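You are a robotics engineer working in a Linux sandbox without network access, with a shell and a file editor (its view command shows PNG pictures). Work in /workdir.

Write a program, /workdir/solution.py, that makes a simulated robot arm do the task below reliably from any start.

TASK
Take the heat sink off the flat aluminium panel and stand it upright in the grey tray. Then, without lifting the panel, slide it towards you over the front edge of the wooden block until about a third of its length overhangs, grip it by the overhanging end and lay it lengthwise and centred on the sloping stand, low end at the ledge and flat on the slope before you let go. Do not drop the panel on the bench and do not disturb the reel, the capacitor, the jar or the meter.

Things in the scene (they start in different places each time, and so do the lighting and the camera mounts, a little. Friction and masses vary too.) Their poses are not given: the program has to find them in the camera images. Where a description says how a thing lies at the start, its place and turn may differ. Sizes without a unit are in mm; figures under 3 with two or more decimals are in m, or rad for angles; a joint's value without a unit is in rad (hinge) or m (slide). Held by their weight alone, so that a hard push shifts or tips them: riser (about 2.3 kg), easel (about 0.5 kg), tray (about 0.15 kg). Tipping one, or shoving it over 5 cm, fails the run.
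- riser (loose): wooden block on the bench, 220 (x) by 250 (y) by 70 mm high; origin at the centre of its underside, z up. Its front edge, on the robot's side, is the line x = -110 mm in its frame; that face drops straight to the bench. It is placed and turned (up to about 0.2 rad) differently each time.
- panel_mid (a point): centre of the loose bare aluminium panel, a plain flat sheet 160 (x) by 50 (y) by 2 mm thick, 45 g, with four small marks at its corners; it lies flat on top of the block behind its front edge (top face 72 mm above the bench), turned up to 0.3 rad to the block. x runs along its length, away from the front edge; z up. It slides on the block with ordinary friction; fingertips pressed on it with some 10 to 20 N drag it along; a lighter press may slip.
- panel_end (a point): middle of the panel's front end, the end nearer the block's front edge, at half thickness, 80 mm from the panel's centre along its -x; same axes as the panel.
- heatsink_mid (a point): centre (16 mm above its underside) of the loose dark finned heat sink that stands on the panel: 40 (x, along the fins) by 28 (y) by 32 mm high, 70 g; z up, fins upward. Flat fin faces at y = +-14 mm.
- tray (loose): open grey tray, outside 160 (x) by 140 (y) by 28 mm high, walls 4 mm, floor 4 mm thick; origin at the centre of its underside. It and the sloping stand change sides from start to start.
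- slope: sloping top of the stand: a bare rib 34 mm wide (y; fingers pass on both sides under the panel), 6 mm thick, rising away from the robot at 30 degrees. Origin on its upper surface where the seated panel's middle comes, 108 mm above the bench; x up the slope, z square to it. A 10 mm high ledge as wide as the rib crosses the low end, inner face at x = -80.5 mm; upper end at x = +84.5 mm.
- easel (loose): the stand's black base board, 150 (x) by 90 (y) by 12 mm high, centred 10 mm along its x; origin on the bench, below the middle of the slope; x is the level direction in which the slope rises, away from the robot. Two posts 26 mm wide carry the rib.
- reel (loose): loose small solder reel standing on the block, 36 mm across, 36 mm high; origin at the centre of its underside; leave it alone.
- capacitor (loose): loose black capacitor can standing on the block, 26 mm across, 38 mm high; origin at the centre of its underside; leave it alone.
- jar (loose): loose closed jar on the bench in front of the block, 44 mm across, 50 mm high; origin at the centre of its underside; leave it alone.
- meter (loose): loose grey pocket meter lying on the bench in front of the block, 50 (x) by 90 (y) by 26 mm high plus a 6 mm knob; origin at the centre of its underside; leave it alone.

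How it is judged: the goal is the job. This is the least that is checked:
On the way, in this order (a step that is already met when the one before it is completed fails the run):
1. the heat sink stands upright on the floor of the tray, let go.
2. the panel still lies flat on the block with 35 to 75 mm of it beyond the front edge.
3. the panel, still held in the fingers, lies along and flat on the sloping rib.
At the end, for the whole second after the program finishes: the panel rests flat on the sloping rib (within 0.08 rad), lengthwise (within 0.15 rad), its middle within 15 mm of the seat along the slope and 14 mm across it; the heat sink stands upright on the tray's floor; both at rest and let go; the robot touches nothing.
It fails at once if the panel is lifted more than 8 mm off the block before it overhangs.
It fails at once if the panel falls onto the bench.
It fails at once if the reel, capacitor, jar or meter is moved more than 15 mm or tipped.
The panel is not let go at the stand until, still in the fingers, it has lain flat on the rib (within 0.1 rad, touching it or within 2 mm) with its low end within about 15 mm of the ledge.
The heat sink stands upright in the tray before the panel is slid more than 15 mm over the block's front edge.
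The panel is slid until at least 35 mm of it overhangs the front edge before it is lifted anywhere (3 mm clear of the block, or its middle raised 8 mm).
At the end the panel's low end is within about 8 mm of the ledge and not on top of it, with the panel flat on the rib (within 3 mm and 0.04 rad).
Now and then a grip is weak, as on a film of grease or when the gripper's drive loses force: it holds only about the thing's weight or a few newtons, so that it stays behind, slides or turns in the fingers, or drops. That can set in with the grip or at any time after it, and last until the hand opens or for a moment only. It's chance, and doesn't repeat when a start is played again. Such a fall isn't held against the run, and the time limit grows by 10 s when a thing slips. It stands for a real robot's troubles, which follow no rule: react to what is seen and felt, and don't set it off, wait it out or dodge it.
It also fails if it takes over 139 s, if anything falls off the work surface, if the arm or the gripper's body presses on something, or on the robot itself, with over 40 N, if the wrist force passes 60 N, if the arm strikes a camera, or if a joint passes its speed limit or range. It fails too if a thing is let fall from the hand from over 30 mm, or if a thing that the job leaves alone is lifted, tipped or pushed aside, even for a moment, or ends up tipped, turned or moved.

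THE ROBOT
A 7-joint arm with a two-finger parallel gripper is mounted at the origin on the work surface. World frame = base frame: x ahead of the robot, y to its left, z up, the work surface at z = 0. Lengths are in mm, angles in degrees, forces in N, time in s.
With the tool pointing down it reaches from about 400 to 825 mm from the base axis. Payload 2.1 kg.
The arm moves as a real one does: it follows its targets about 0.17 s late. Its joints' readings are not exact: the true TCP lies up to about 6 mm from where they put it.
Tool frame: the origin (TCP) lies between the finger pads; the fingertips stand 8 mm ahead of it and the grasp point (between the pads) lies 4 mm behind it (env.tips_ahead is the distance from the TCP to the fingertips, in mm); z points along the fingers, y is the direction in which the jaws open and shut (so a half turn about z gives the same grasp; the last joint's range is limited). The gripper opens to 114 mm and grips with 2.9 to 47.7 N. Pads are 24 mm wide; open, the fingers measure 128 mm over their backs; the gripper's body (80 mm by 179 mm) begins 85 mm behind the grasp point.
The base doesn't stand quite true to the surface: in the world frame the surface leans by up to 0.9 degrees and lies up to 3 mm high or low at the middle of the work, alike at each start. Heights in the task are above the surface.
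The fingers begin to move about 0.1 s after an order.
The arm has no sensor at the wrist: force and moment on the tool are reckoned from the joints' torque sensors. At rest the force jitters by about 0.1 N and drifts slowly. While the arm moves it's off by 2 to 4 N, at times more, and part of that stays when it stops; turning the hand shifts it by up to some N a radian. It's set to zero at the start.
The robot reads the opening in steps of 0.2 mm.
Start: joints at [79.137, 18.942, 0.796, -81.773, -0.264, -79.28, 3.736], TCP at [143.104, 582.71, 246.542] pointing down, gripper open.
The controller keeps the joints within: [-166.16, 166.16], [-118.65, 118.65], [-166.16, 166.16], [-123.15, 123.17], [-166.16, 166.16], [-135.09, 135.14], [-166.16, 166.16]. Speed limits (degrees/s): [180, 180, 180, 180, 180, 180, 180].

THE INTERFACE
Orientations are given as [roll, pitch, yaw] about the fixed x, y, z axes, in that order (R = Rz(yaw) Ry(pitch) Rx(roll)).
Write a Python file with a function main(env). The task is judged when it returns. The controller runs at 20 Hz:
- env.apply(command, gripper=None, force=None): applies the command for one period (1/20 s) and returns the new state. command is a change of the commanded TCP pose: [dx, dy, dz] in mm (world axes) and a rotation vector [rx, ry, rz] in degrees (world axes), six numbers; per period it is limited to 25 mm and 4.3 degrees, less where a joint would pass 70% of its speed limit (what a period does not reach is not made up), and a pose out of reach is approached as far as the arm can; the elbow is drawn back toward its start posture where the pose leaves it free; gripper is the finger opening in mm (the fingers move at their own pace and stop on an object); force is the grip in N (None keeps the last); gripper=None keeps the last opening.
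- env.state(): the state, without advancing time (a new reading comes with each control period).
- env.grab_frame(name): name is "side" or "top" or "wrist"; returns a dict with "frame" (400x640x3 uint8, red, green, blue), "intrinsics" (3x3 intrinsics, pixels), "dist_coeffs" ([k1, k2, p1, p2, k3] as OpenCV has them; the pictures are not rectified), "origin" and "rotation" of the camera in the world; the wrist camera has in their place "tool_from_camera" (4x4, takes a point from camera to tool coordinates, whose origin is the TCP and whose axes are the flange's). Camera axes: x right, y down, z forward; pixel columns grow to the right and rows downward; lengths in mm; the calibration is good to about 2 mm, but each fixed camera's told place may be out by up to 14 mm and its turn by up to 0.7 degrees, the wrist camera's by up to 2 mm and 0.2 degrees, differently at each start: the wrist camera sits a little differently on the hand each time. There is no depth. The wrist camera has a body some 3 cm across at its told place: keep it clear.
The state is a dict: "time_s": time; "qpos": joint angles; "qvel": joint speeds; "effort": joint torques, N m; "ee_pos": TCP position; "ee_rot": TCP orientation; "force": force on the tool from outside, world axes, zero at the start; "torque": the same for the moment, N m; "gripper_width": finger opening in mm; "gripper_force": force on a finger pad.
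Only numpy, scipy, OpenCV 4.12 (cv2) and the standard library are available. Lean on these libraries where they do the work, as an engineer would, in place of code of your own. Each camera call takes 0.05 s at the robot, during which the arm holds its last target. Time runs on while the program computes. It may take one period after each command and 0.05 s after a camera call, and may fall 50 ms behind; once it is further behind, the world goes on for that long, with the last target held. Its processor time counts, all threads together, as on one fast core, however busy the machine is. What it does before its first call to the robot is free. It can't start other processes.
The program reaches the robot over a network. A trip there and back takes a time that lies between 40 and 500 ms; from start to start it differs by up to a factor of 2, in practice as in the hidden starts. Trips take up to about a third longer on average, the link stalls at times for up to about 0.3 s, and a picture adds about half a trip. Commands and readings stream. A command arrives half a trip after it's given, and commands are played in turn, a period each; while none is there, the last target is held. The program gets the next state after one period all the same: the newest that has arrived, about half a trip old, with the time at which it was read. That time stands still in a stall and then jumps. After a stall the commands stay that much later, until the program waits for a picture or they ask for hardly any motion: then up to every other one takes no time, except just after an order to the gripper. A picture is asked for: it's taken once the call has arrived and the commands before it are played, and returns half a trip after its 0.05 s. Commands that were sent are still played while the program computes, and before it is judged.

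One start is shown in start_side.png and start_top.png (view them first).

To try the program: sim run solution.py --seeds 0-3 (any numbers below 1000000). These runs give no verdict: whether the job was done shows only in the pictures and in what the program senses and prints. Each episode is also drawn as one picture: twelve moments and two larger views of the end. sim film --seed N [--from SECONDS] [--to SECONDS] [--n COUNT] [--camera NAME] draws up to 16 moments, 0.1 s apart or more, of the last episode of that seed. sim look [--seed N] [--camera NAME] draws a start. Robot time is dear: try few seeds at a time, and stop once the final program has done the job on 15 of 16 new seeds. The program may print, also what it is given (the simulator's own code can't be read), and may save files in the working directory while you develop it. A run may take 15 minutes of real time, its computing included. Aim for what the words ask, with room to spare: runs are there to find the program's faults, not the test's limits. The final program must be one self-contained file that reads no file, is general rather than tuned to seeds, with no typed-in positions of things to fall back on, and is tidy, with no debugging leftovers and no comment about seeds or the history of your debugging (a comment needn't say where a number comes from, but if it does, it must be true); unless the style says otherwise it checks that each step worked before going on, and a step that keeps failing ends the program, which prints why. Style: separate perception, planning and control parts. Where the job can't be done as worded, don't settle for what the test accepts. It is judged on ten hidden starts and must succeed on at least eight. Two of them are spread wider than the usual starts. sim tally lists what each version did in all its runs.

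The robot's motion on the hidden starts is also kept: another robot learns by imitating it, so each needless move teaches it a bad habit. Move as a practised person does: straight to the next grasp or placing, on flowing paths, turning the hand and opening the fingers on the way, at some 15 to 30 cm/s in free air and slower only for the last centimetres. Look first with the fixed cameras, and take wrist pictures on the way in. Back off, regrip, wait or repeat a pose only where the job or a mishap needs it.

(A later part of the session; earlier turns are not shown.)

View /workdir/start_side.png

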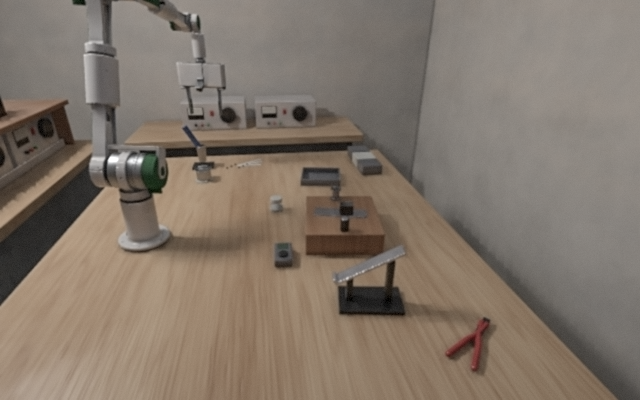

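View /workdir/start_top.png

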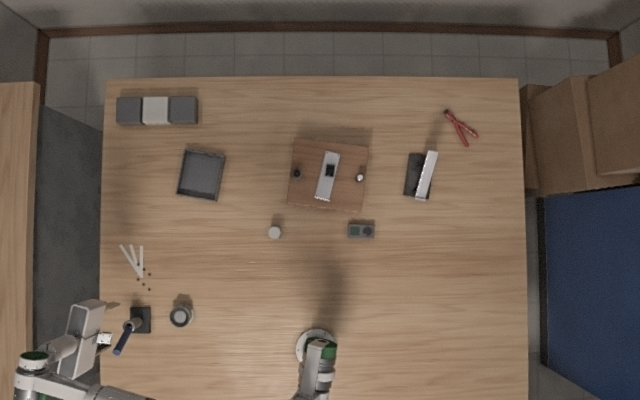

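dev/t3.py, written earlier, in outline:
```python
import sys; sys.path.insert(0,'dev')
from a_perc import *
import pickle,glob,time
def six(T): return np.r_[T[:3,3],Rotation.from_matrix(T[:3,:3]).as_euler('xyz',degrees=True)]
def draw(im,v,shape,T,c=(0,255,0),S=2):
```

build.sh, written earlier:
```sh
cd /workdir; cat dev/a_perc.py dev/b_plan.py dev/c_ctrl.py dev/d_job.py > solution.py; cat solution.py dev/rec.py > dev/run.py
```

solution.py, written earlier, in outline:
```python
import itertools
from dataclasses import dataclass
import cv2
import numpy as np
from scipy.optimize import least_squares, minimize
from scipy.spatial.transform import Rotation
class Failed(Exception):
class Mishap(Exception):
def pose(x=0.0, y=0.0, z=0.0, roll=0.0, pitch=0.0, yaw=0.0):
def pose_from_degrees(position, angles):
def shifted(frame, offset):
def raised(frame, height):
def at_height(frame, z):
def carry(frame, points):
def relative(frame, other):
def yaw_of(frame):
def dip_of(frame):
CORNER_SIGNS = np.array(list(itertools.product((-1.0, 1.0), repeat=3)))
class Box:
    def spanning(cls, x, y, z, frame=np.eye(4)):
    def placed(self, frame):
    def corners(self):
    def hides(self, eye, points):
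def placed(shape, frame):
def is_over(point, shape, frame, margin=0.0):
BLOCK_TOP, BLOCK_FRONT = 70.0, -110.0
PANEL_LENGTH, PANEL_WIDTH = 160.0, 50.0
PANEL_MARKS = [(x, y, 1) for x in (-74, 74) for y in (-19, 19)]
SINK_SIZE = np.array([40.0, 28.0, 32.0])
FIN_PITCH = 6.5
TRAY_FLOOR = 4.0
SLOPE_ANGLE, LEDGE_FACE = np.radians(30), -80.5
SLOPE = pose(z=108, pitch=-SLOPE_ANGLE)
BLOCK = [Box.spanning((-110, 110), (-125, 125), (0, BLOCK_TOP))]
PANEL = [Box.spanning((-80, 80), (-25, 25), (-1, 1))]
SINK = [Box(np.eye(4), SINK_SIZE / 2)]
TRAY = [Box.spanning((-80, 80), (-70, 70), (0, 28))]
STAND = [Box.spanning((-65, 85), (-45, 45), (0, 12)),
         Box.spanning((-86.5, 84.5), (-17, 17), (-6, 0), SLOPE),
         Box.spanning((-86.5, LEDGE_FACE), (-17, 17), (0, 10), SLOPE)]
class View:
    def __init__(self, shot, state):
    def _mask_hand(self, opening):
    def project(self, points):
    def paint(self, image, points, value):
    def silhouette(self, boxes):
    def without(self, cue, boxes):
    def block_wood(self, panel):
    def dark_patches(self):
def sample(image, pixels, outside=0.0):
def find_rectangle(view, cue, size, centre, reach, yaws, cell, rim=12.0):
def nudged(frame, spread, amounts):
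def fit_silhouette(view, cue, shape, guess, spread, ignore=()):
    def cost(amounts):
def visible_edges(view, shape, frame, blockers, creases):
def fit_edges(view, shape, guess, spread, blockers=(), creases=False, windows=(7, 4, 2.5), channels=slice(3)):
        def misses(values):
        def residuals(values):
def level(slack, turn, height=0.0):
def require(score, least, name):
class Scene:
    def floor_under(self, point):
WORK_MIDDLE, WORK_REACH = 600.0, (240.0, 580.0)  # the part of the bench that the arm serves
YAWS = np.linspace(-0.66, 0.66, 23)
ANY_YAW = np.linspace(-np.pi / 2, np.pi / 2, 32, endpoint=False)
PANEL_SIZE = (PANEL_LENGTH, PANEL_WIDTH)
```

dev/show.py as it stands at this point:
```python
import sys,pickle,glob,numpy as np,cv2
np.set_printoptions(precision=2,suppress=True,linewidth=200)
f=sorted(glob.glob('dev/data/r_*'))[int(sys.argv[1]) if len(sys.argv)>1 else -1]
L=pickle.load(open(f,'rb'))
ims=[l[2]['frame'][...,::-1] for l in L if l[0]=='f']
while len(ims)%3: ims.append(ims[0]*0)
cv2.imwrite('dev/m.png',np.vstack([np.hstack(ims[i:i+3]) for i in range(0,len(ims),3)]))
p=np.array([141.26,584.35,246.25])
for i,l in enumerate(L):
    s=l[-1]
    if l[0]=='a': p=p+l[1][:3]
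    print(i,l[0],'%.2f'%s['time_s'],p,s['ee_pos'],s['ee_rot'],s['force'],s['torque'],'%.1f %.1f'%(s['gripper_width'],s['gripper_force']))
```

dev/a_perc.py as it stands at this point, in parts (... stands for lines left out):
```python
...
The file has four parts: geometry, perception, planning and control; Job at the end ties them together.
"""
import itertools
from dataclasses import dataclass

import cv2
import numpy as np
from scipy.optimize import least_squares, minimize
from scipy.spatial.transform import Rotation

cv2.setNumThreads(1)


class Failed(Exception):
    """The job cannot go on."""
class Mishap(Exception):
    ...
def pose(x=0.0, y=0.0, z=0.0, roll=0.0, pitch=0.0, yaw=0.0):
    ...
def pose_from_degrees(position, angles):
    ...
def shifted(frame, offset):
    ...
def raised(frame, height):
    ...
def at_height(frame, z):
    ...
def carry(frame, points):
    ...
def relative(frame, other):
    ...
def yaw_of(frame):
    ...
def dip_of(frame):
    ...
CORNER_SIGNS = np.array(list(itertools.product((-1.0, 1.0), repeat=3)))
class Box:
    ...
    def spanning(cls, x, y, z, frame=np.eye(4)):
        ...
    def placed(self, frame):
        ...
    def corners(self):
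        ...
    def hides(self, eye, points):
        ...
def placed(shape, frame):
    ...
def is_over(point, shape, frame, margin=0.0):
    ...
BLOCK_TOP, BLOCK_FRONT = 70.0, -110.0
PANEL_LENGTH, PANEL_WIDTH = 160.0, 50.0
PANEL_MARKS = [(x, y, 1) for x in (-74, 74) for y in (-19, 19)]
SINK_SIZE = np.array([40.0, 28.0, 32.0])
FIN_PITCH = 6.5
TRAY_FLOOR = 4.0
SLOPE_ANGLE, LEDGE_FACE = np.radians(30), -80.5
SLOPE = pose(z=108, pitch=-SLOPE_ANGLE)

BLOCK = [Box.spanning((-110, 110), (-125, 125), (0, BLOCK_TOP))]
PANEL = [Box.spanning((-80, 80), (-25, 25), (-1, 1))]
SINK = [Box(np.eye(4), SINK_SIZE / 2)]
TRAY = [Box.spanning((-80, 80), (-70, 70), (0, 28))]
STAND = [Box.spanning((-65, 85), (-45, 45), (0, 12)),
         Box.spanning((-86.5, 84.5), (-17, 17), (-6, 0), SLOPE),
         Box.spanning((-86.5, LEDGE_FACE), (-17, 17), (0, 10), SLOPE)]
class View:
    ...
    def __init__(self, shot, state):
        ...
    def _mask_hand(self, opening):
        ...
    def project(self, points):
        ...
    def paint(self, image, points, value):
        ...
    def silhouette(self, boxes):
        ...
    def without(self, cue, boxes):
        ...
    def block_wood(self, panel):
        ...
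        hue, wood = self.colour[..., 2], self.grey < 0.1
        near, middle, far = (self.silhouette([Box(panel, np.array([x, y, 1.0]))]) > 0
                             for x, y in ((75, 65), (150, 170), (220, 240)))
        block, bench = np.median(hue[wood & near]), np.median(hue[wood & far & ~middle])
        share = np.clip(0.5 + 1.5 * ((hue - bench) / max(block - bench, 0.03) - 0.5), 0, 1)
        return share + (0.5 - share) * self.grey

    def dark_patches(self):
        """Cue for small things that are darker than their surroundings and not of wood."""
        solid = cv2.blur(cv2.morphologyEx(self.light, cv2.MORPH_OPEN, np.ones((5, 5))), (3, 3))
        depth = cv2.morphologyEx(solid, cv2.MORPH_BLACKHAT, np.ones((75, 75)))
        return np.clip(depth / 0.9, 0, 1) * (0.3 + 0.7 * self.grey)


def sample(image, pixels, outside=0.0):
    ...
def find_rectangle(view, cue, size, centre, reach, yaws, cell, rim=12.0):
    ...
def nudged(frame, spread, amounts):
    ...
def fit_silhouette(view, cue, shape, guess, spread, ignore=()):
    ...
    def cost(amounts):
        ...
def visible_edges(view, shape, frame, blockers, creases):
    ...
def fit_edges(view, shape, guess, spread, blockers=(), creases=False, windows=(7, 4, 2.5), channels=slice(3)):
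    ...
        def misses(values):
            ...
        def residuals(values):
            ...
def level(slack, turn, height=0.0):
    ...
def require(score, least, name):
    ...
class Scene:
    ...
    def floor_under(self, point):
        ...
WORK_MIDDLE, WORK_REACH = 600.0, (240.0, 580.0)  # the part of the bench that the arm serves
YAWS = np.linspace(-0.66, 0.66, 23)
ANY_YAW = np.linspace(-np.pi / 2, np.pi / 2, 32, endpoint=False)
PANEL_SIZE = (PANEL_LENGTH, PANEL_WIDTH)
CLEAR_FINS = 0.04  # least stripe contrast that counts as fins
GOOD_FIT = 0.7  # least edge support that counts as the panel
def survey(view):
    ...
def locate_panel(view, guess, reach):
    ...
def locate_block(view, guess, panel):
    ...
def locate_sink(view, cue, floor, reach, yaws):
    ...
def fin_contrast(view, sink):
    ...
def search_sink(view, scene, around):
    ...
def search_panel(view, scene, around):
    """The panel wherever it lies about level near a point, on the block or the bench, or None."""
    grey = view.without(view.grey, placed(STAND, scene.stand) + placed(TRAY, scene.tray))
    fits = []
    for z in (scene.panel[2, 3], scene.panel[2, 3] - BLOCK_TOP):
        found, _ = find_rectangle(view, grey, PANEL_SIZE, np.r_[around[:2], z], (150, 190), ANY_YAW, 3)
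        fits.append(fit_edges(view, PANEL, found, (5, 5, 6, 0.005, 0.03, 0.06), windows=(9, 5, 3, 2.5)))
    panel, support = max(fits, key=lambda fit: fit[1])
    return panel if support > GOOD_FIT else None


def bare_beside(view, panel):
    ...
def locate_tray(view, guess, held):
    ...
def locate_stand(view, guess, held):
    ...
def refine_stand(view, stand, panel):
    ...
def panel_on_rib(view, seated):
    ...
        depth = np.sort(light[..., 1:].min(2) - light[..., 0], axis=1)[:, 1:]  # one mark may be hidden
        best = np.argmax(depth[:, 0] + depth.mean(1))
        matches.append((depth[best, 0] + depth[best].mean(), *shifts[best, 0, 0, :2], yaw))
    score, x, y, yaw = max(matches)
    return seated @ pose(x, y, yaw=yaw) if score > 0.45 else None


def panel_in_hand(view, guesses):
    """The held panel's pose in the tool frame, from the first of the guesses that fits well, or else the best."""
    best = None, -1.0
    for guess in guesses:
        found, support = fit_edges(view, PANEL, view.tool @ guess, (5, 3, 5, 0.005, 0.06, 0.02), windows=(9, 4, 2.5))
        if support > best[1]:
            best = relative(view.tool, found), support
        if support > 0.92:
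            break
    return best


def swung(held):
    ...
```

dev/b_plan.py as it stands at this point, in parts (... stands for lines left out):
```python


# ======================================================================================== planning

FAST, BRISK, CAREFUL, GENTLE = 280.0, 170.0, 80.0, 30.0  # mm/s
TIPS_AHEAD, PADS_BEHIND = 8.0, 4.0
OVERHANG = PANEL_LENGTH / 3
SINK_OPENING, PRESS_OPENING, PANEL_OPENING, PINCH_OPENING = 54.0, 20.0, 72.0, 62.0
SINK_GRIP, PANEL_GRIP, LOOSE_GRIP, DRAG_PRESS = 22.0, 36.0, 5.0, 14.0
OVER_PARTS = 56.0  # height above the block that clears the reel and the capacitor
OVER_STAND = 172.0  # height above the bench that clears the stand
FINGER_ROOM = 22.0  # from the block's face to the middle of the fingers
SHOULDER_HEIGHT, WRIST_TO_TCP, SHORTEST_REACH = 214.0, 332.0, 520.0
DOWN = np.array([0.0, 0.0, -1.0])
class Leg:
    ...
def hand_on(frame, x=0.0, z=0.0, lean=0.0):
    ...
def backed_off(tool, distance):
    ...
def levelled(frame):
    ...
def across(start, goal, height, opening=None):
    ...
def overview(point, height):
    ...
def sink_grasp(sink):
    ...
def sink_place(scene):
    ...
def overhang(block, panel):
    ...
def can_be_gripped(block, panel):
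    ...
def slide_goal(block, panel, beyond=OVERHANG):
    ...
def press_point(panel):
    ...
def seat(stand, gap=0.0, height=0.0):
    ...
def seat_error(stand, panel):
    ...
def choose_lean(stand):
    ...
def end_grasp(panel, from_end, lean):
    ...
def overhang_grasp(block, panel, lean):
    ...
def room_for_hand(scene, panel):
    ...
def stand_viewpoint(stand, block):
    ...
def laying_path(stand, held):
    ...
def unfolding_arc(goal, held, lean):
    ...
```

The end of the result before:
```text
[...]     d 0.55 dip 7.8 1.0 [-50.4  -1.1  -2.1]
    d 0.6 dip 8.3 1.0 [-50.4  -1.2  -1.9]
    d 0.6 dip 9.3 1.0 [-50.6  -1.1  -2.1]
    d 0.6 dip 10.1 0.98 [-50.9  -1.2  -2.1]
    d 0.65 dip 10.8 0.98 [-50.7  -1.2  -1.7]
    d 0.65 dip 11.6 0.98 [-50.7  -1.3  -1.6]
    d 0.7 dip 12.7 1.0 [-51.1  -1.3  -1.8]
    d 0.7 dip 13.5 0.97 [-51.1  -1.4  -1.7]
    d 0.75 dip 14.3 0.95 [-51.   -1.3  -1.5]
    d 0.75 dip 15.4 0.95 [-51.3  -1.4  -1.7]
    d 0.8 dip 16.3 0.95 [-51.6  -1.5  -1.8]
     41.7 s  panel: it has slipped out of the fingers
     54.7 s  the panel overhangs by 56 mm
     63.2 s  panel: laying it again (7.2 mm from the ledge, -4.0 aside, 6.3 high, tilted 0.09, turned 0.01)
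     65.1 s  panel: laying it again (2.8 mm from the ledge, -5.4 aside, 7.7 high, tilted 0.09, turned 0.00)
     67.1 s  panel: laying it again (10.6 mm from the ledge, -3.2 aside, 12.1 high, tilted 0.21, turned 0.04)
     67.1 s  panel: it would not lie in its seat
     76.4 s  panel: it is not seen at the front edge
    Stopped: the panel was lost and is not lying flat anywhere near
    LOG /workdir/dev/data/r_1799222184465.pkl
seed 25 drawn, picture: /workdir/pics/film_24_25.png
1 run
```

```bash
cd /workdir; python3 dev/show.py -1 > dev/log.txt; awk '$3>59 && $3<67.2 && (NR%3==0 || $2=="f")' dev/log.txt | cut -c1-170; python3 - <<'E'
import pickle,glob,cv2,numpy as np
L=[l for l in pickle.load(open(sorted(glob.glob('dev/data/r_*'))[-1],'rb')) if l[0]=='f' and l[3]['time_s']>39]
ims=[cv2.putText(l[2]['frame'][...,::-1].copy(),'%.1f'%l[3]['time_s'],(5,20),0,.7,(0,255,255),2) for l in L]
while len(ims)%3: ims.append(ims[0]*0)
cv2.imwrite('dev/m.png',np.vstack([np.hstack(ims[i:i+3]) for i in range(0,len(ims),3)]))
E
```

View /workdir/dev/m.png

```text
959 a 59.10 [ 518.73 -358.14  134.64] [ 523.91 -271.1   132.95] [-179.39   -4.17    6.29] [-1.69  1.52 -0.54] [-0.15 -0.08 -0.09] 49.2 35.9
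962 a 59.25 [ 518.73 -358.15  134.64] [ 518.85 -313.17  134.64] [-179.74   -7.78    7.65] [-1.12  1.24  1.58] [-0.38  0.02 -0.07] 49.2 35.9
965 a 59.40 [ 518.73 -358.15  134.64] [ 514.08 -347.83  136.52] [179.67 -10.41   8.51] [-0.09  0.47  0.02] [-0.26  0.16 -0.03] 49.2 35.9
968 f 60.03 [ 518.73 -358.15  134.64] [ 521.02 -358.66  135.02] [179.51 -12.24   9.28] [-0.77  1.27  0.52] [-0.26  0.13 -0.05] 49.2 35.9
971 a 60.24 [ 518.31 -361.68  133.86] [ 520.66 -359.48  134.93] [179.48 -12.23   9.19] [-1.12  1.69  1.23] [-0.35  0.07 -0.09] 49.2 35.9
974 a 60.39 [ 516.25 -378.98  130.06] [ 520.59 -359.68  134.91] [179.47 -12.23   9.16] [-1.16  1.57  1.11] [-0.3   0.05 -0.11] 49.2 35.9
977 a 60.54 [ 513.32 -403.5   124.68] [ 520.54 -359.85  134.89] [179.47 -12.23   9.15] [-1.28  1.59  0.9 ] [-0.29  0.05 -0.1 ] 49.2 35.9
980 a 60.70 [ 510.82 -426.6   118.86] [ 520.49 -363.73  134.05] [179.45 -12.28   9.23] [-1.    2.1   0.66] [-0.25  0.08 -0.07] 49.2 35.9
983 a 60.84 [ 511.58 -437.76  110.28] [ 519.06 -377.97  131.07] [179.38 -12.42   9.33] [-1.28  1.58  1.22] [-0.28  0.02 -0.11] 49.2 35.9
986 a 60.99 [ 515.28 -438.19   99.22] [ 515.79 -400.78  125.98] [179.38 -12.57   9.33] [-1.26  1.62  2.13] [-0.39  0.08 -0.1 ] 49.2 35.9
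989 a 61.14 [ 518.62 -437.68   88.93] [ 512.7  -423.89  120.12] [179.36 -12.77   9.29] [-0.46  2.13 -0.13] [-0.32  0.13 -0.07] 49.2 35.9
992 a 61.30 [ 519.61 -437.53   82.43] [ 510.15 -439.67  111.33] [179.23 -12.61   9.21] [-1.13  1.34  1.06] [-0.39  0.13 -0.1 ] 49.2 35.9
995 a 61.45 [ 519.38 -437.56   78.07] [ 517.24 -438.9   101.41] [179.54 -13.08   9.17] [-1.7   0.48  0.76] [-0.2   0.07 -0.09] 49.2 35.9
998 a 61.59 [ 519.24 -437.58   75.67] [ 523.5  -438.11   93.54] [179.34 -13.22   9.59] [-0.38  1.71  1.16] [-0.23  0.02 -0.08] 49.2 35.9
1001 a 61.75 [ 519.22 -437.58   75.38] [ 523.29 -438.6    85.28] [179.33 -13.08   9.59] [-1.45  0.49  1.9 ] [-0.27  0.03 -0.11] 49.2 35.9
1004 a 61.89 [ 519.22 -437.58   75.38] [ 522.18 -439.01   80.14] [179.35 -13.01   9.53] [-0.3   0.8   1.23] [-0.24  0.19 -0.02] 49.2 35.9
1007 a 62.05 [ 519.47 -437.54   74.95] [ 522.82 -439.     77.57] [179.3  -13.11   9.61] [0.66 1.92 2.54] [-0.34 -0.13 -0.06] 49.2 35.9
1010 a 62.19 [ 520.2  -437.43   73.68] [ 523.35 -439.4    76.78] [179.21 -13.19   9.52] [0.33 2.41 2.7 ] [-0.28 -0.27 -0.09] 49.2 35.9
1013 a 62.35 [ 520.44 -437.39   73.26] [ 522.97 -440.16   76.29] [179.12 -13.16   9.56] [0.36 1.56 3.34] [-0.29 -0.27 -0.09] 49.2 35.9
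1016 a 62.49 [ 520.44 -437.39   73.26] [ 522.52 -440.18   76.09] [179.17 -13.11   9.55] [0.52 2.45 3.79] [-0.36 -0.3  -0.1 ] 49.2 35.9
1019 a 62.64 [ 520.49 -437.39   73.17] [ 522.64 -440.17   75.79] [179.2  -13.07   9.56] [0.22 2.45 6.86] [-0.26 -0.24 -0.06] 49.2 35.9
1020 f 63.17 [ 520.49 -437.39   73.17] [ 522.67 -440.13   75.66] [179.27 -13.02   9.6 ] [-0.47  2.35 10.39] [-0.17 -0.29 -0.05] 49.2 35.9
1022 a 63.33 [ 520.14 -437.31   74.34] [ 522.67 -440.15   75.66] [179.27 -13.01   9.6 ] [-0.68  2.26 10.43] [-0.18 -0.3  -0.05] 49.2 35.9
1025 a 63.48 [ 516.55 -436.58   86.16] [ 522.67 -440.13   75.65] [179.27 -13.01   9.6 ] [-0.71  2.56 10.54] [-0.18 -0.3  -0.06] 49.2 35.9
1028 a 63.63 [ 513.01 -435.42   98.39] [ 522.67 -440.14   75.66] [179.28 -13.02   9.6 ] [-0.58  2.29 10.52] [-0.19 -0.29 -0.05] 49.2 35.9
1031 a 63.77 [ 515.4  -434.66   92.07] [ 522.67 -440.14   75.74] [179.28 -13.32   9.62] [0.51 1.46 7.7 ] [-0.17 -0.32 -0.06] 49.2 35.9
1034 a 63.92 [ 519.19 -434.05   81.06] [ 516.47 -435.47   80.56] [-179.8   -14.58    9.25] [ 0.07  0.95 -0.57] [-0.09 -0.17 -0.08] 49.2 35.9
1037 a 64.08 [ 521.13 -433.73   73.02] [ 510.95 -439.25   92.56] [179.93 -16.82   9.08] [-0.78  1.8  -0.4 ] [-0.17  0.11 -0.08] 49.2 35.9
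1040 a 64.22 [ 521.11 -433.73   68.16] [ 510.24 -441.77   91.68] [179.67 -17.68   8.72] [-3.26  1.   -0.34] [-0.23  0.01 -0.21] 49.2 35.9
1043 a 64.38 [ 520.9  -433.76   64.79] [ 521.89 -434.04   85.02] [179.83 -18.51   9.28] [-1.91  0.46  1.07] [-0.1   0.03 -0.13] 49.2 35.9
1046 a 64.53 [ 520.85 -433.77   63.92] [ 519.94 -439.23   78.08] [179.61 -18.27   8.66] [-3.8   1.04  7.91] [-0.23  0.6  -0.07] 49.2 35.9
1048 f 65.09 [ 520.85 -433.77   63.91] [ 522.74 -441.87   74.78] [179.22 -18.85   8.79] [-8.53  3.39 25.13] [0.62 0.13 0.14] 49.0 36.0
1049 a 65.15 [ 520.81 -433.73   64.13] [ 522.76 -441.89   74.79] [179.22 -18.85   8.79] [-8.78  3.65 24.96] [0.61 0.12 0.12] 49.0 36.0
1052 a 65.29 [ 519.4  -432.57   71.51] [ 522.77 -441.92   74.79] [179.22 -18.86   8.79] [-8.77  3.37 25.02] [0.62 0.11 0.12] 49.0 36.0
1055 a 65.45 [ 516.84 -429.8    86.49] [ 522.79 -441.91   74.79] [179.22 -18.86   8.79] [-8.79  3.4  25.11] [0.63 0.12 0.12] 49.0 36.0
1058 a 65.59 [ 518.45 -428.29   84.94] [ 522.79 -441.9    74.76] [179.25 -18.94   8.8 ] [-8.93  3.23 26.2 ] [0.61 0.08 0.12] 49.0 36.0
1061 a 65.74 [ 522.32 -427.64   73.96] [ 522.44 -441.66   75.89] [179.03 -19.83   9.18] [-3.55  0.33  7.6 ] [-0.47  0.12 -0.25] 49.0 36.0
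1064 a 65.90 [ 524.98 -427.22   64.78] [ 519.59 -430.93   80.48] [-179.5   -21.71    9.  ] [-0.74  0.42 -1.45] [-0.54  0.39 -0.17] 49.0 36.0
1067 a 66.05 [ 525.3  -427.17   59.35] [ 520.42 -429.57   82.16] [-179.23  -23.09    8.7 ] [-1.26  1.42 -0.36] [-0.28  0.15 -0.16] 49.0 36.0
1070 a 66.07 [ 525.06 -427.2    55.43] [ 520.41 -429.75   81.92] [-179.25  -23.17    8.69] [-1.29  1.6  -0.55] [-0.23  0.17 -0.14] 49.0 36.0
1073 a 66.34 [ 524.97 -427.21   53.93] [ 523.91 -435.53   74.15] [-179.89  -23.78    8.5 ] [-6.88  2.65 20.52] [0.26 0.03 0.12] 49.0 36.0
1076 f 67.07 [ 524.97 -427.21   53.87] [ 533.23 -439.61   73.63] [179.34 -24.9    8.73] [-10.66   4.51  35.51] [ 1.14 -0.88  0.39] 49.0 36.0
```

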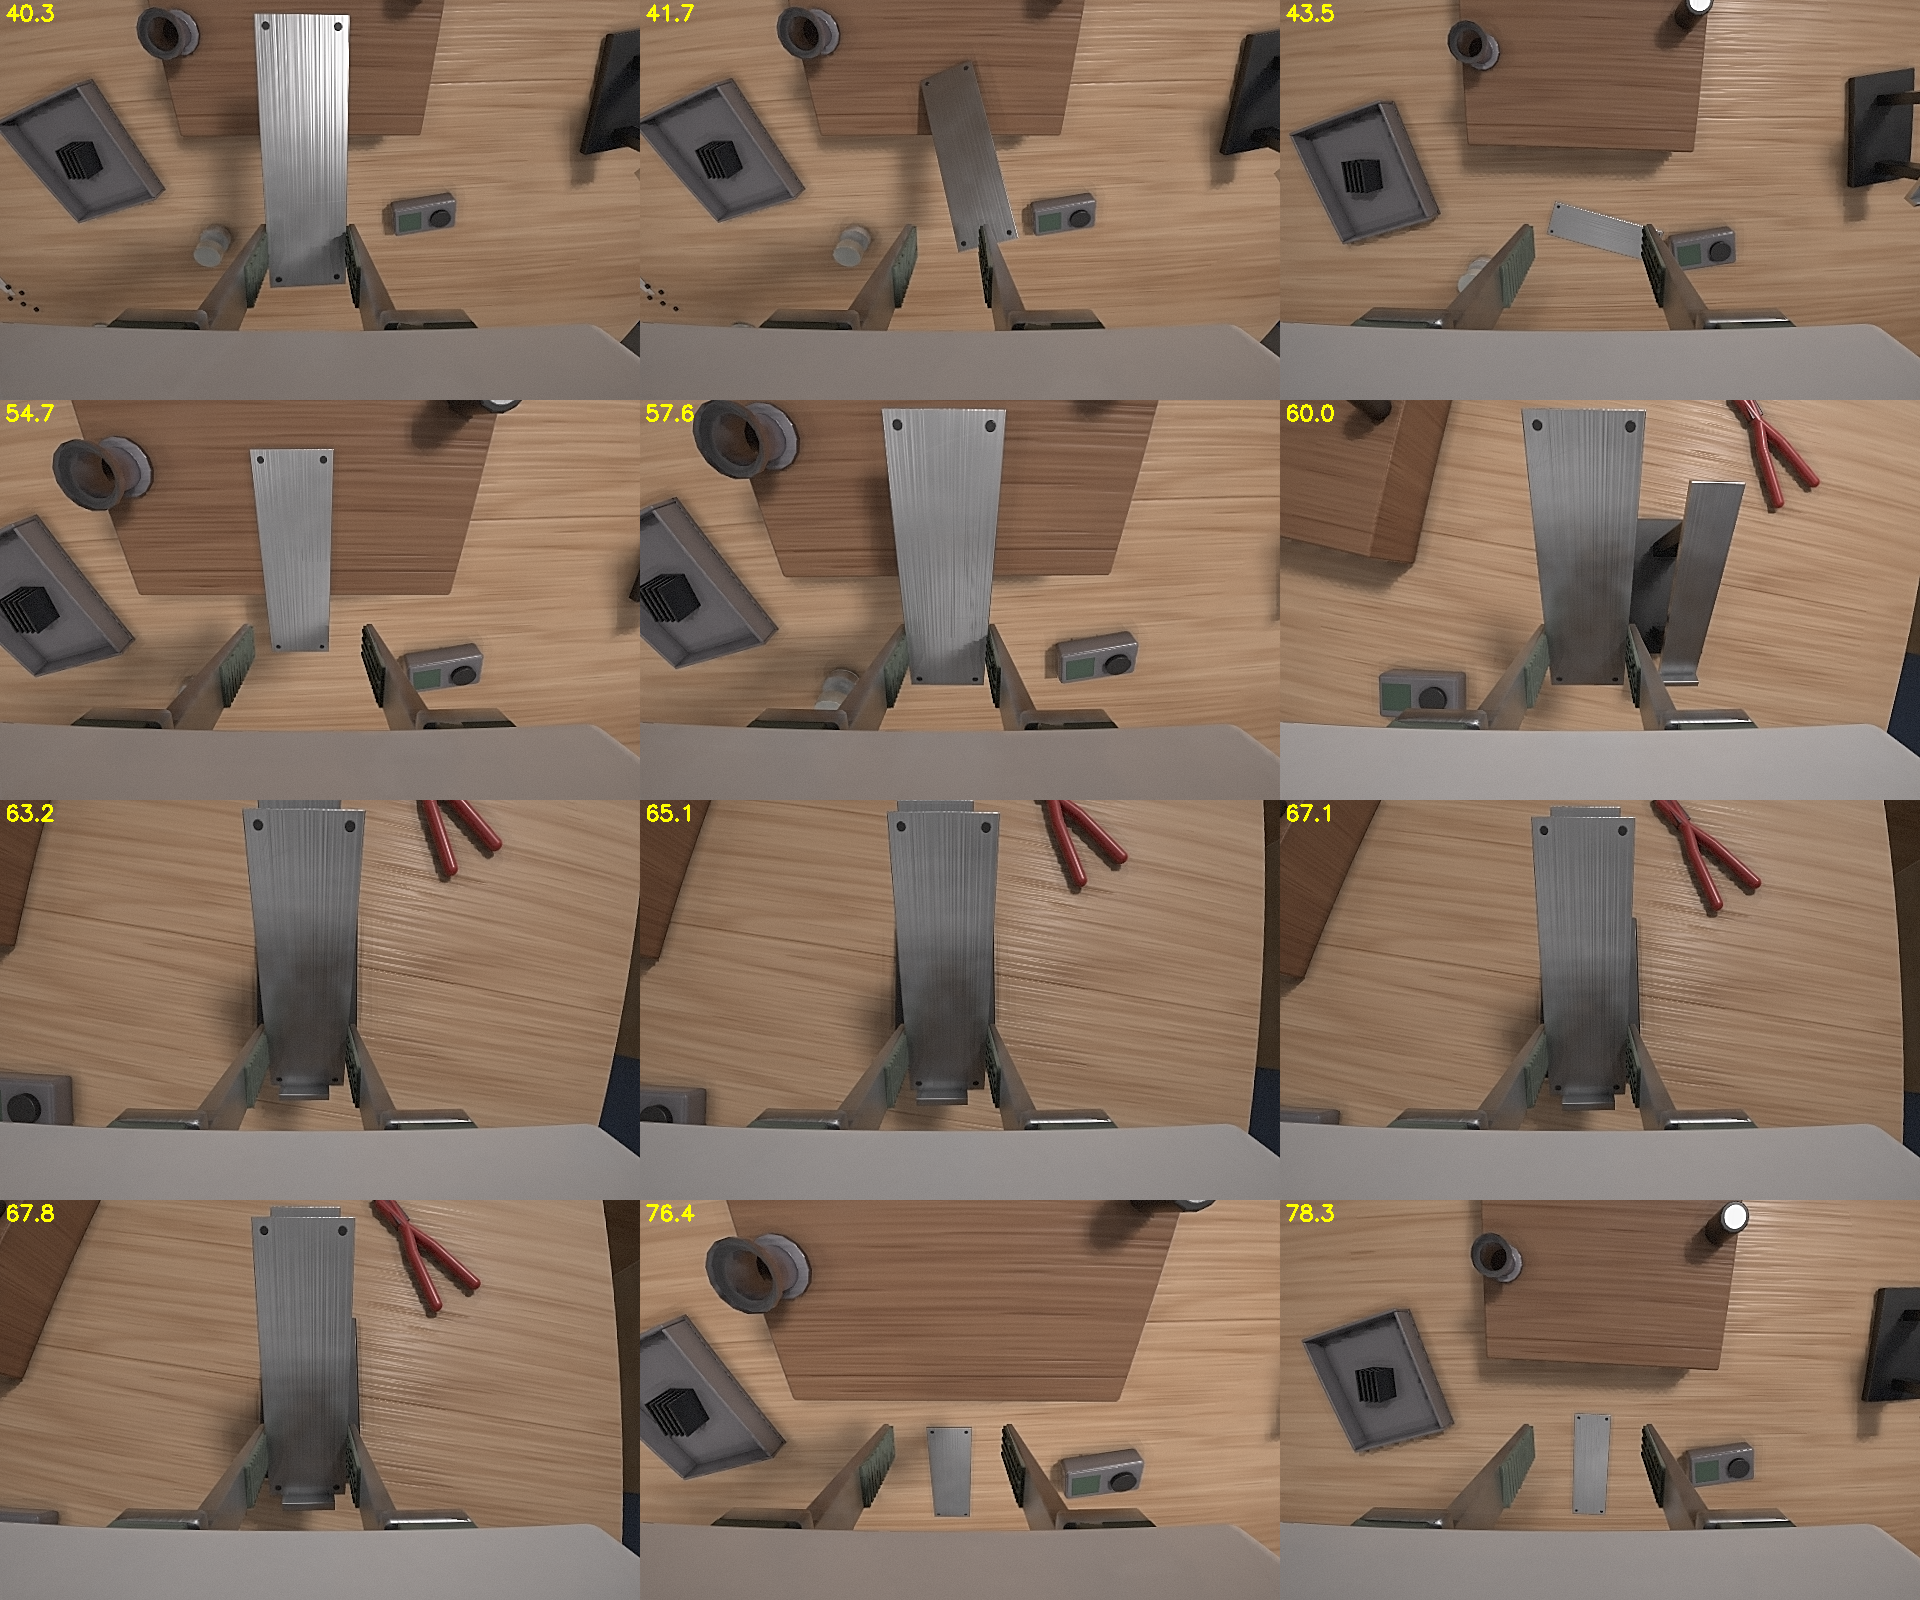

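```bash
cd /workdir; cat > dev/t11.py <<'E'
import sys; sys.path.insert(0,'dev'); sys.path.insert(0,'.')
from t3 import six,draw,big,pickle,glob,time
from solution import *
A=[l for l in pickle.load(open('dev/data/r_1799222184465.pkl','rb')) if l[0]=='f']
V=[View(l[2],l[3]) for l in A]; T=[l[3]['time_s'] for l in A]; k=lambda t:int(np.argmin(abs(np.array(T)-t)))
sc=survey(V[0]); p,s=locate_panel(V[1],sc.panel,40); b,_=locate_block(V[1],shifted(sc.block,p[:3,3]-sc.panel[:3,3]),p); off=np.r_[b[:2,3]-sc.block[:2,3],p[2,3]-71]
g=shifted(sc.stand,off); print(six(g),off)
im0=big(A[0],V[0]); draw(im0,V[0],STAND,sc.stand); cv2.imwrite('dev/m2.png',cv2.resize(im0[250:500,750:1050],None,fx=3,fy=3))
h0=np.linalg.inv(end_grasp(pose(),34,np.radians(18)))
v=V[k(60)]; h,s=panel_in_hand(v,[h0]); st,s2=locate_stand(v,g,v.tool@h); print(six(relative(h0,h)),s,six(st),s2)
ims=[]
def B(t): return cv2.resize(A[k(t)][2]['frame'][...,::-1],None,fx=3,fy=3,interpolation=cv2.INTER_CUBIC)
im=B(60); draw(im,v,PANEL,v.tool@h,S=3); draw(im,v,STAND,st,(0,0,255),S=3); ims.append(im[:1000,700:1450])
for t in (63.2,65.1):
    v=V[k(t)]; h2,s=panel_in_hand(v,[h]); print(six(relative(h,h2)),s,six(relative(seat(st),v.tool@h)),six(relative(seat(st),v.tool@h2)))
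    im=B(t); draw(im,v,PANEL,v.tool@h2,S=3); draw(im,v,STAND,st,(0,0,255),S=3); ims.append(im[:1000,650:1200]); h=h2
cv2.imwrite('dev/m.png',np.hstack(ims))
E
python3 dev/t11.py
```

View /workdir/dev/m.png

```text
[ 575.91 -429.55   -3.      0.      0.      8.16] [15.9  -2.55 -3.  ]
[ 1.    0.18  0.4   0.14  0.37 -1.  ] 1.0 [ 561.21 -432.05   -5.37    0.04   -0.23    8.56] 0.7280701754385965
[11.01 -0.8   3.3  -0.03  5.11  0.89] 0.7647058823529411 [ 1.49 -1.03  0.14 -0.06 -0.43  0.14] [12.48 -1.8   3.52 -0.09  4.69  1.03]
[-0.38  0.46 -4.68 -0.01  6.19  0.31] 0.7843137254901961 [10.72 -4.19  8.83 -0.56 -1.14  0.3 ] [10.43 -3.78  4.14 -0.58  5.05  0.54]
```

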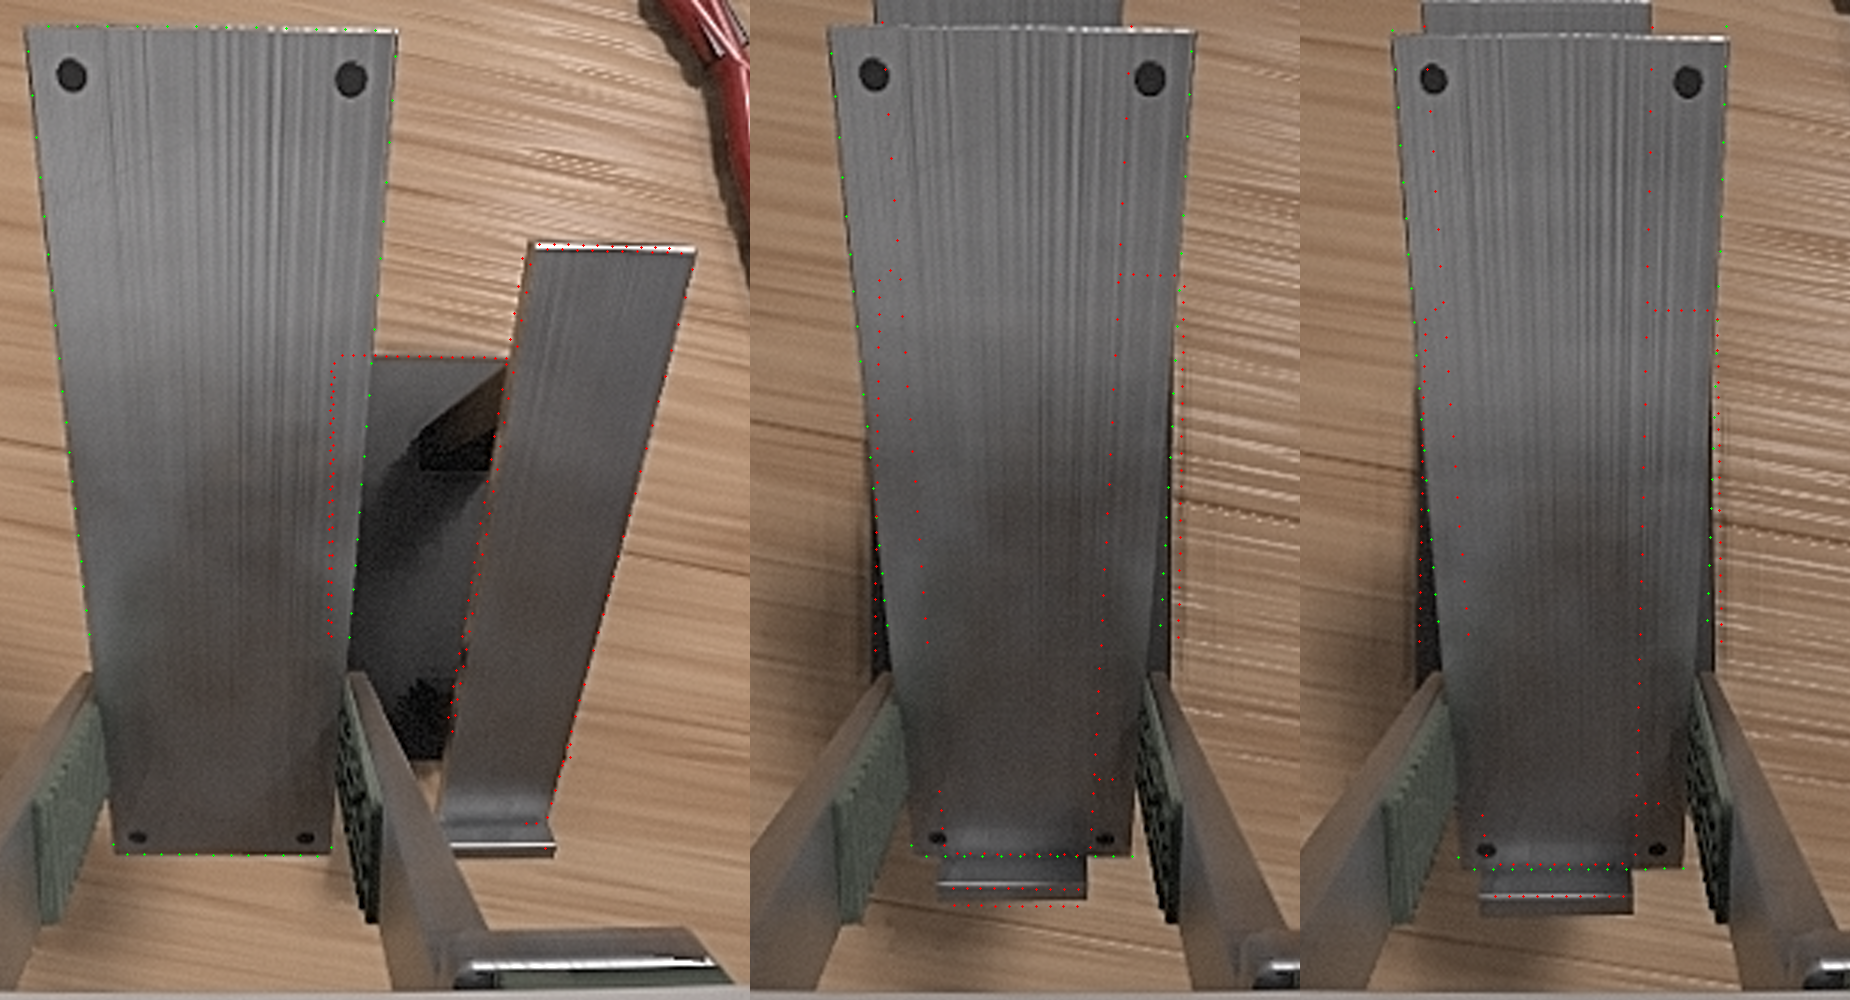

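```bash
cd /workdir; python3 - <<'E'
s=open('dev/a_perc.py').read()
s=s.replace("from scipy.spatial.transform","from scipy.spatial import KDTree\nfrom scipy.spatial.transform")
s=s.replace('''    def dark_patches(self):''','''    def dark_spots(self):
        """Pixel centres of the small round spots that are darker than all around them."""
        rings = [cv2.circle(np.zeros((2 * r + 1, 2 * r + 1), np.uint8), (r, r), r, 1) for r in (4, 8)]
        depth = (np.max([cv2.erode(self.light, ring) for ring in rings], axis=0) - self.light) * self.clear
        labels, count = ndimage.label(depth > 0.09)
        centres = ndimage.center_of_mass(depth, labels, np.arange(1, count + 1))
        return np.array([(-99.0, -99.0), *centres])[:, ::-1]

    def dark_patches(self):''').replace("from scipy.optimize","from scipy import ndimage\nfrom scipy.optimize")
s=s[:s.index("def panel_in_hand")]+'''def panel_in_hand(view, held):
    """The held panel's pose in the tool frame, or None; it may have slid and swung about the pads since last known.

    This goes by the corner marks, as the edges of things behind the panel can pass for its own."""
    spots = view.dark_spots()
    pads = pose(z=-PADS_BEHIND)
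    slips = np.array([(x, 0, z) for x in np.arange(-9, 25, 3) for z in np.arange(-15, 13, 3)], float)
    swings = [pads @ pose(pitch=-angle) @ relative(pads, held) for angle in np.radians(np.arange(-9, 125, 3))]
    pixels = view.project(carry(view.tool, [carry(swing, PANEL_MARKS) + slips[:, None] for swing in swings]))
    pixels = pixels.reshape(-1, 4, 2)
    distances, nearest = KDTree(spots).query(pixels, distance_upper_bound=12)
    in_sight = sample(view.clear, pixels) * (pixels[..., 1] > 10) > 0.5
    costs = np.where(np.isfinite(distances), distances, np.where(in_sight, 25, 12)).sum(1)
    spread, tried, fits = (4, 3, 4, 0.008, 0.04, 0.03), set(), []
    for index in np.argsort(costs)[:60]:
        seen = np.isfinite(distances[index])
        near_end_only = seen[:2].all() and not in_sight[index, 2:].any()
        if tuple(nearest[index]) in tried or (seen.sum() < 3 and not near_end_only):
            continue
        tried.add(tuple(nearest[index]))
        guess = shifted(swings[index // len(slips)], slips[index % len(slips)]) if seen.sum() > 2 else held

        def residuals(amounts):
            marks = view.project(carry(view.tool @ nudged(guess, spread, amounts), PANEL_MARKS))
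            return np.r_[(marks[seen] - spots[nearest[index][seen]]).ravel() / 0.4, amounts]

        fit = least_squares(residuals, np.zeros(6), max_nfev=10)
        fits.append((fit.cost + 6 * np.sum(~seen), nudged(guess, spread, fit.x)))
    cost, found = min(fits, key=lambda fit: fit[0], default=(np.inf, None))
    print('   cost',round(cost,1),len(spots),len(fits),sorted(round(f[0]) for f in fits)[1:3])
    return found if cost < 25 else None
'''
s=s.replace("BLOCK = [Box","TIPS_AHEAD, PADS_BEHIND = 8.0, 4.0  # along the tool's z, from the TCP\n\nBLOCK = [Box")
s=s.replace("(150, 190), ANY_YAW, 3)","(200, 200), ANY_YAW, 3)")
open('dev/a_perc.py','w').write(s)
s=open('dev/b_plan.py').read()
s=s.replace("TIPS_AHEAD, PADS_BEHIND = 8.0, 4.0\n","")
open('dev/b_plan.py','w').write(s)
E
sh dev/build.sh; cat > dev/t12.py <<'E'
import sys; sys.path.insert(0,'dev'); sys.path.insert(0,'.')
from t3 import six,draw,big,pickle,glob,time
from solution import *
for f in sorted(glob.glob('dev/data/r_*'))[1:]:
    A=[l for l in pickle.load(open(f,'rb')) if l[0]=='f']; print(f)
    h0=np.linalg.inv(end_grasp(pose(),33,np.radians(18)))
    for l in A:
        if abs(l[3]['gripper_width']-49.2)<1 and l[3]['gripper_force']>3:
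            v=View(l[2],l[3]); t=time.time(); h=panel_in_hand(v,h0); t=time.time()-t
            print('%.1f'%l[3]['time_s'],None if h is None else six(relative(h0,h)),round(t,2))
E
python3 dev/t12.py | awk '/cost/{c=$0;next}{print $0,c;c=""}' | cut -c1-120
```

```text
dev/data/r_1799220834364.pkl 
22.8 [-4.11 -1.36 -0.56  0.01  0.28 -0.62] 0.03    cost 4.7 51 1 []
24.8 [-4.21 -1.38 -0.56 -0.04  0.35 -0.64] 0.03    cost 4.7 26 2 [408]
27.5 [-4.22 -1.4  -0.75  0.09  0.61 -0.6 ] 0.04    cost 4.5 22 3 [33, 546]
dev/data/r_1799220920609.pkl 
22.9 [-1.81 -0.65 -0.09 -0.13  0.2  -1.24] 0.05    cost 5.6 97 4 [14, 26]
24.8 [-1.94 -0.6   0.09 -0.05  0.14 -1.32] 0.05    cost 5.8 43 5 [15, 26]
27.7 [-1.93 -0.6  -0.13 -0.08  0.69 -1.28] 0.04    cost 5.0 17 3 [27, 110]
dev/data/r_1799220923792.pkl 
22.1 [-2.05 -0.86  0.43 -0.01  0.04  0.54] 0.04    cost 0.2 18 3 [28, 153]
24.5 [-2.23 -0.86  0.5  -0.01 -0.13  0.5 ] 0.06    cost 0.6 47 8 [1, 4]
27.0 [-2.22 -0.85  0.78  0.04 -0.32  0.46] 0.05    cost 0.6 36 5 [3, 4]
dev/data/r_1799220924422.pkl 
22.2 [-0.51 -1.31 -0.12  0.06  0.36 -0.46] 0.03    cost 1.2 42 2 [12]
24.2 [-0.68 -1.33 -0.05  0.05  0.31 -0.45] 0.03    cost 1.3 40 2 [33]
26.8 [-0.67 -1.34 -0.24  0.16  0.58 -0.45] 0.03    cost 1.6 30 2 [29]
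dev/data/r_1799220933999.pkl 
21.2 [-2.07 -0.14 -0.03  0.08  0.22 -0.46] 0.04    cost 0.2 79 3 [3, 6]
23.6 [-2.19 -0.13 -0.04  0.03  0.2  -0.44] 0.04    cost 0.1 43 4 [22, 84]
26.1 [-2.2  -0.1   0.11  0.11  0.01 -0.48] 0.05    cost 0.3 36 6 [19, 23]
dev/data/r_1799220948686.pkl 
20.6 [ 0.36  0.36  0.6   0.12  0.12 -0.7 ] 0.03    cost 0.5 59 2 [107]
22.7 [ 0.23  0.36  0.41  0.13  0.26 -0.69] 0.05    cost 0.5 38 4 [3, 18]
25.6 [ 0.21  0.35  0.58  0.11  0.11 -0.67] 0.04    cost 0.4 28 3 [28, 38]
dev/data/r_1799220955283.pkl 
22.4 [ 0.79 -1.34  0.62 -0.06  0.1  -0.4 ] 0.03    cost 0.2 64 2 [15]
24.4 [ 0.75 -1.31  0.52 -0.05  0.24 -0.36] 0.06    cost 0.2 40 7 [5, 14]
27.1 [ 0.93 -0.55  9.26 -0.02 -5.97  0.3 ] 0.06    cost 1.0 37 7 [1, 9]
dev/data/r_1799221455657.pkl 
22.8 [ 3.48  0.16 -0.94  0.05  0.    0.35] 0.06    cost 1.2 48 6 [7, 19]
24.7 [ 3.33  0.11 -1.03 -0.16 -0.05  0.35] 0.06    cost 1.0 30 8 [11, 22]
27.6 [ 3.34  0.15 -1.02  0.12  0.15  0.34] 0.03    cost 0.2 20 3 [9, 23]
dev/data/r_1799221455974.pkl 
19.8 [ 1.9  -1.3  -0.67  0.02  0.11  0.2 ] 0.04    cost 1.2 34 2 [316]
22.3 [ 1.75 -1.26 -0.83  0.03  0.24  0.24] 0.04    cost 1.3 15 2 [26]
26.2 [ 1.77 -1.27 -0.5   0.03 -0.03  0.23] 0.03    cost 1.3 7 1 []
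dev/data/r_1799221457587.pkl 
21.4 [ 3.49 -0.46 -0.36  0.1   0.08  0.29] 0.04    cost 0.2 20 3 [10, 28]
23.6 [ 3.31 -0.46 -0.3   0.09 -0.04  0.3 ] 0.03    cost 0.4 12 2 [11]
26.5 [ 3.33 -0.5  -0.54  0.1   0.35  0.31] 0.04    cost 0.2 16 3 [10, 116]
dev/data/r_1799221458380.pkl 
19.9 [ 3.87  0.15 -0.58 -0.08  0.46 -1.61] 0.05    cost 5.1 75 4 [8, 26]
21.8 [ 3.37  0.29  1.56  0.07 -1.53 -1.4 ] 0.05    cost 5.0 21 4 [5, 18]
24.8 [ 3.76  0.11 -1.43 -0.04  1.45 -1.6 ] 0.04    cost 3.7 18 3 [13, 16]
dev/data/r_1799221483774.pkl 
21.6 [ 2.56 -0.12 -0.03  0.04 -0.21 -0.19] 0.03    cost 0.2 27 3 [7, 20]
23.3 [ 2.45 -0.11 -0.08  0.07 -0.11 -0.22] 0.03    cost 0.1 28 2 [24]
25.5 [ 2.45 -0.1   0.1   0.06 -0.21 -0.23] 0.05    cost 0.2 18 5 [2, 20]
dev/data/r_1799221484485.pkl 
22.2 [ 2.97 -0.05 -1.31 -0.    0.06  0.02] 0.06    cost 0.0 32 6 [1, 11]
24.4 [ 2.84 -0.12 -1.38  0.03  0.24  0.06] 0.04    cost 0.1 32 4 [19, 23]
26.8 [ 2.86 -0.14 -1.47  0.06  0.4   0.07] 0.05    cost 0.1 17 6 [12, 14]
dev/data/r_1799221699765.pkl 
26.4 [ 5.05 -0.04 -0.9   0.13  0.22  0.37] 0.04    cost 1.3 64 3 [13, 13]
dev/data/r_1799221746360.pkl 
21.7 [ 4.05 -0.2  -0.21  0.06  0.02  0.29] 0.05    cost 0.3 34 4 [16, 22]
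dev/data/r_1799221783162.pkl 
24.2 [ 1.34 -0.5   0.71  0.08 -0.05  0.2 ] 0.04    cost 0.3 41 3 [27, 31]
26.9 [ 1.19 -0.51  0.79  0.08 -0.02  0.19] 0.04    cost 0.3 26 5 [21, 28]
30.3 [ 1.17 -0.5   1.91  0.06 -1.32  0.21] 0.06    cost 0.3 15 7 [8, 13]
dev/data/r_1799221858393.pkl 
20.1 None 0.03    cost 263.5 55 1 []
dev/data/r_1799221946112.pkl 
21.8 [ 4.06 -0.2  -0.33  0.01  0.12  0.33] 0.04    cost 0.2 32 3 [16, 26]
39.7 [ 1.75 -0.38  0.36  0.05  0.14  0.07] 0.04    cost 1.5 27 2 [97]
42.6 [ 1.59 -0.42  0.5  -0.07 -0.08  0.09] 0.04    cost 1.6 25 3 [16, 23]
45.5 [ 0.21 -0.67 -2.37  0.11  1.82 -0.1 ] 0.05    cost 0.9 23 6 [3, 18]
dev/data/r_1799221976690.pkl 
27.4 [ 4.35 -1.4  -1.47  0.01  0.35 -0.93] 0.04    cost 1.5 52 5 [6, 7]
dev/data/r_1799222083183.pkl 
22.8 [ 2.83  0.95 -0.27  0.1  -0.03 -0.32] 0.05    cost 0.2 64 4 [10, 10]
24.7 [ 3.26  1.09 -0.46  0.07  0.28 -0.12] 0.05    cost 0.2 61 5 [7, 16]
26.7 [ 3.61  1.21 -0.73  0.11  0.66  0.02] 0.07    cost 0.8 77 10 [2, 7]
28.6 [ 3.83  1.27 -0.97  0.11  0.98  0.08] 0.07    cost 0.6 71 7 [4, 13]
30.7 [ 4.07  1.29 -1.41  0.13  1.57  0.11] 0.07    cost 0.9 69 7 [3, 11]
31.8 [ 4.31  1.3  -2.2   0.11  2.56  0.14] 0.05    cost 1.5 62 4 [9, 9]
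32.9 [ 4.46  1.27 -2.64  0.16  3.15  0.13] 0.04    cost 2.0 74 4 [9, 14]
34.0 [ 4.65  1.3  -3.41  0.12  4.09  0.14] 0.05    cost 2.9 79 5 [9, 17]
35.2 [ 4.87  1.29 -4.59  0.24  5.4   0.17] 0.05    cost 2.0 68 5 [9, 14]
36.3 [ 5.04  1.31 -5.44  0.22  6.46  0.15] 0.05    cost 1.2 66 4 [6, 8]
37.4 [ 5.14  1.31 -6.3   0.2   7.44  0.14] 0.04    cost 0.7 64 3 [14, 232]
38.5 [ 5.26  1.33 -7.33  0.22  8.58  0.14] 0.03    cost 0.6 53 1 []
39.7 [ 5.33  1.31 -8.19  0.18  9.64  0.16] 0.03    cost 0.5 63 1 []
40.8 [ 5.4   1.34 -9.39  0.23 11.05  0.16] 0.02    cost 0.7 55 1 []
41.9 [  5.36   1.33 -10.41   0.23  12.12   0.14] 0.03    cost 0.8 65 1 []
44.0 [  5.24   1.35 -10.27   0.15  12.21   0.16] 0.03    cost 0.3 28 2 [169]
44.9 [  5.26   1.36 -10.31   0.13  12.26   0.17] 0.03    cost 0.3 36 2 [169]
53.6 [-1.01  0.66  0.38  0.09  0.19 -0.73] 0.03    cost 1.3 60 3 [4, 173]
55.6 [-1.12  0.71  0.44  0.01  0.11 -0.75] 0.04    cost 1.3 27 6 [2, 2]
59.4 [-1.09  0.69  0.74  0.11 -0.05 -0.74] 0.03    cost 1.6 15 4 [22, 28]
dev/data/r_1799222184465.pkl 
21.5 [ 1.9   0.88 -0.14  0.08  0.12 -0.15] 0.04    cost 1.3 46 3 [12, 21]
23.8 [ 1.96  1.15 -6.88  0.66  6.83  0.12] 0.03    cost 4.4 82 2 [15]
25.1 [ 2.25  1.22 -7.19  0.68  7.22  0.27] 0.05    cost 4.7 85 5 [8, 12]
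26.5 [ 2.38  1.29 -7.52  0.71  7.59  0.33] 0.03    cost 5.1 66 2 [15]
27.9 [ 2.51  1.33 -7.95  0.76  8.15  0.33] 0.05    cost 6.0 70 5 [9, 17]
29.3 [ 2.65  1.38 -8.75  0.78  9.09  0.34] 0.03    cost 7.3 79 2 [20]
30.7 [ 2.67  1.39 -9.54  0.84  9.94  0.35] 0.03    cost 9.0 75 2 [46]
32.0 [  2.69   1.39 -10.26   0.88  10.69   0.36] 0.03    cost 7.5 78 1 []
33.4 [  2.72   1.37 -11.11   0.93  11.65   0.39] 0.03    cost 9.0 82 1 []
34.8 [  2.74   1.43 -11.93   0.99  12.57   0.38] 0.04    cost 10.9 78 3 [103, 172]
36.2 [  2.65   1.4  -12.71   1.01  13.38   0.39] 0.03    cost 12.2 77 2 [161]
37.6 [  2.61   1.4  -13.5    1.05  14.26   0.42] 0.04    cost 13.4 76 3 [119, 155]
38.9 [  2.53   1.42 -14.47   1.19  15.31   0.4 ] 0.04    cost 14.7 84 3 [31, 133]
40.3 [  2.43   1.46 -15.32   1.21  16.22   0.43] 0.04    cost 16.3 86 3 [101, 122]
57.6 [ 0.23  0.18  1.26  0.11 -0.06 -0.98] 0.03    cost 0.5 53 2 [24]
60.0 [ 0.57  0.93 10.35 -0.02 -6.53 -0.33] 0.03    cost 0.8 39 2 [2]
63.2 [ 0.15  0.2   0.52  0.08  0.82 -0.97] 0.05    cost 1.2 36 6 [2, 11]
65.1 [-0.05  0.54 -3.18  0.21  6.49 -0.62] 0.06    cost 1.9 40 6 [5, 23]
67.1 [-0.55  0.8  -6.65  0.36 12.63 -0.18] 0.04    cost 2.0 51 2 [101]
67.8 [-0.55  0.76 -6.59  0.3  12.63 -0.17] 0.03    cost 1.3 50 1 []
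```

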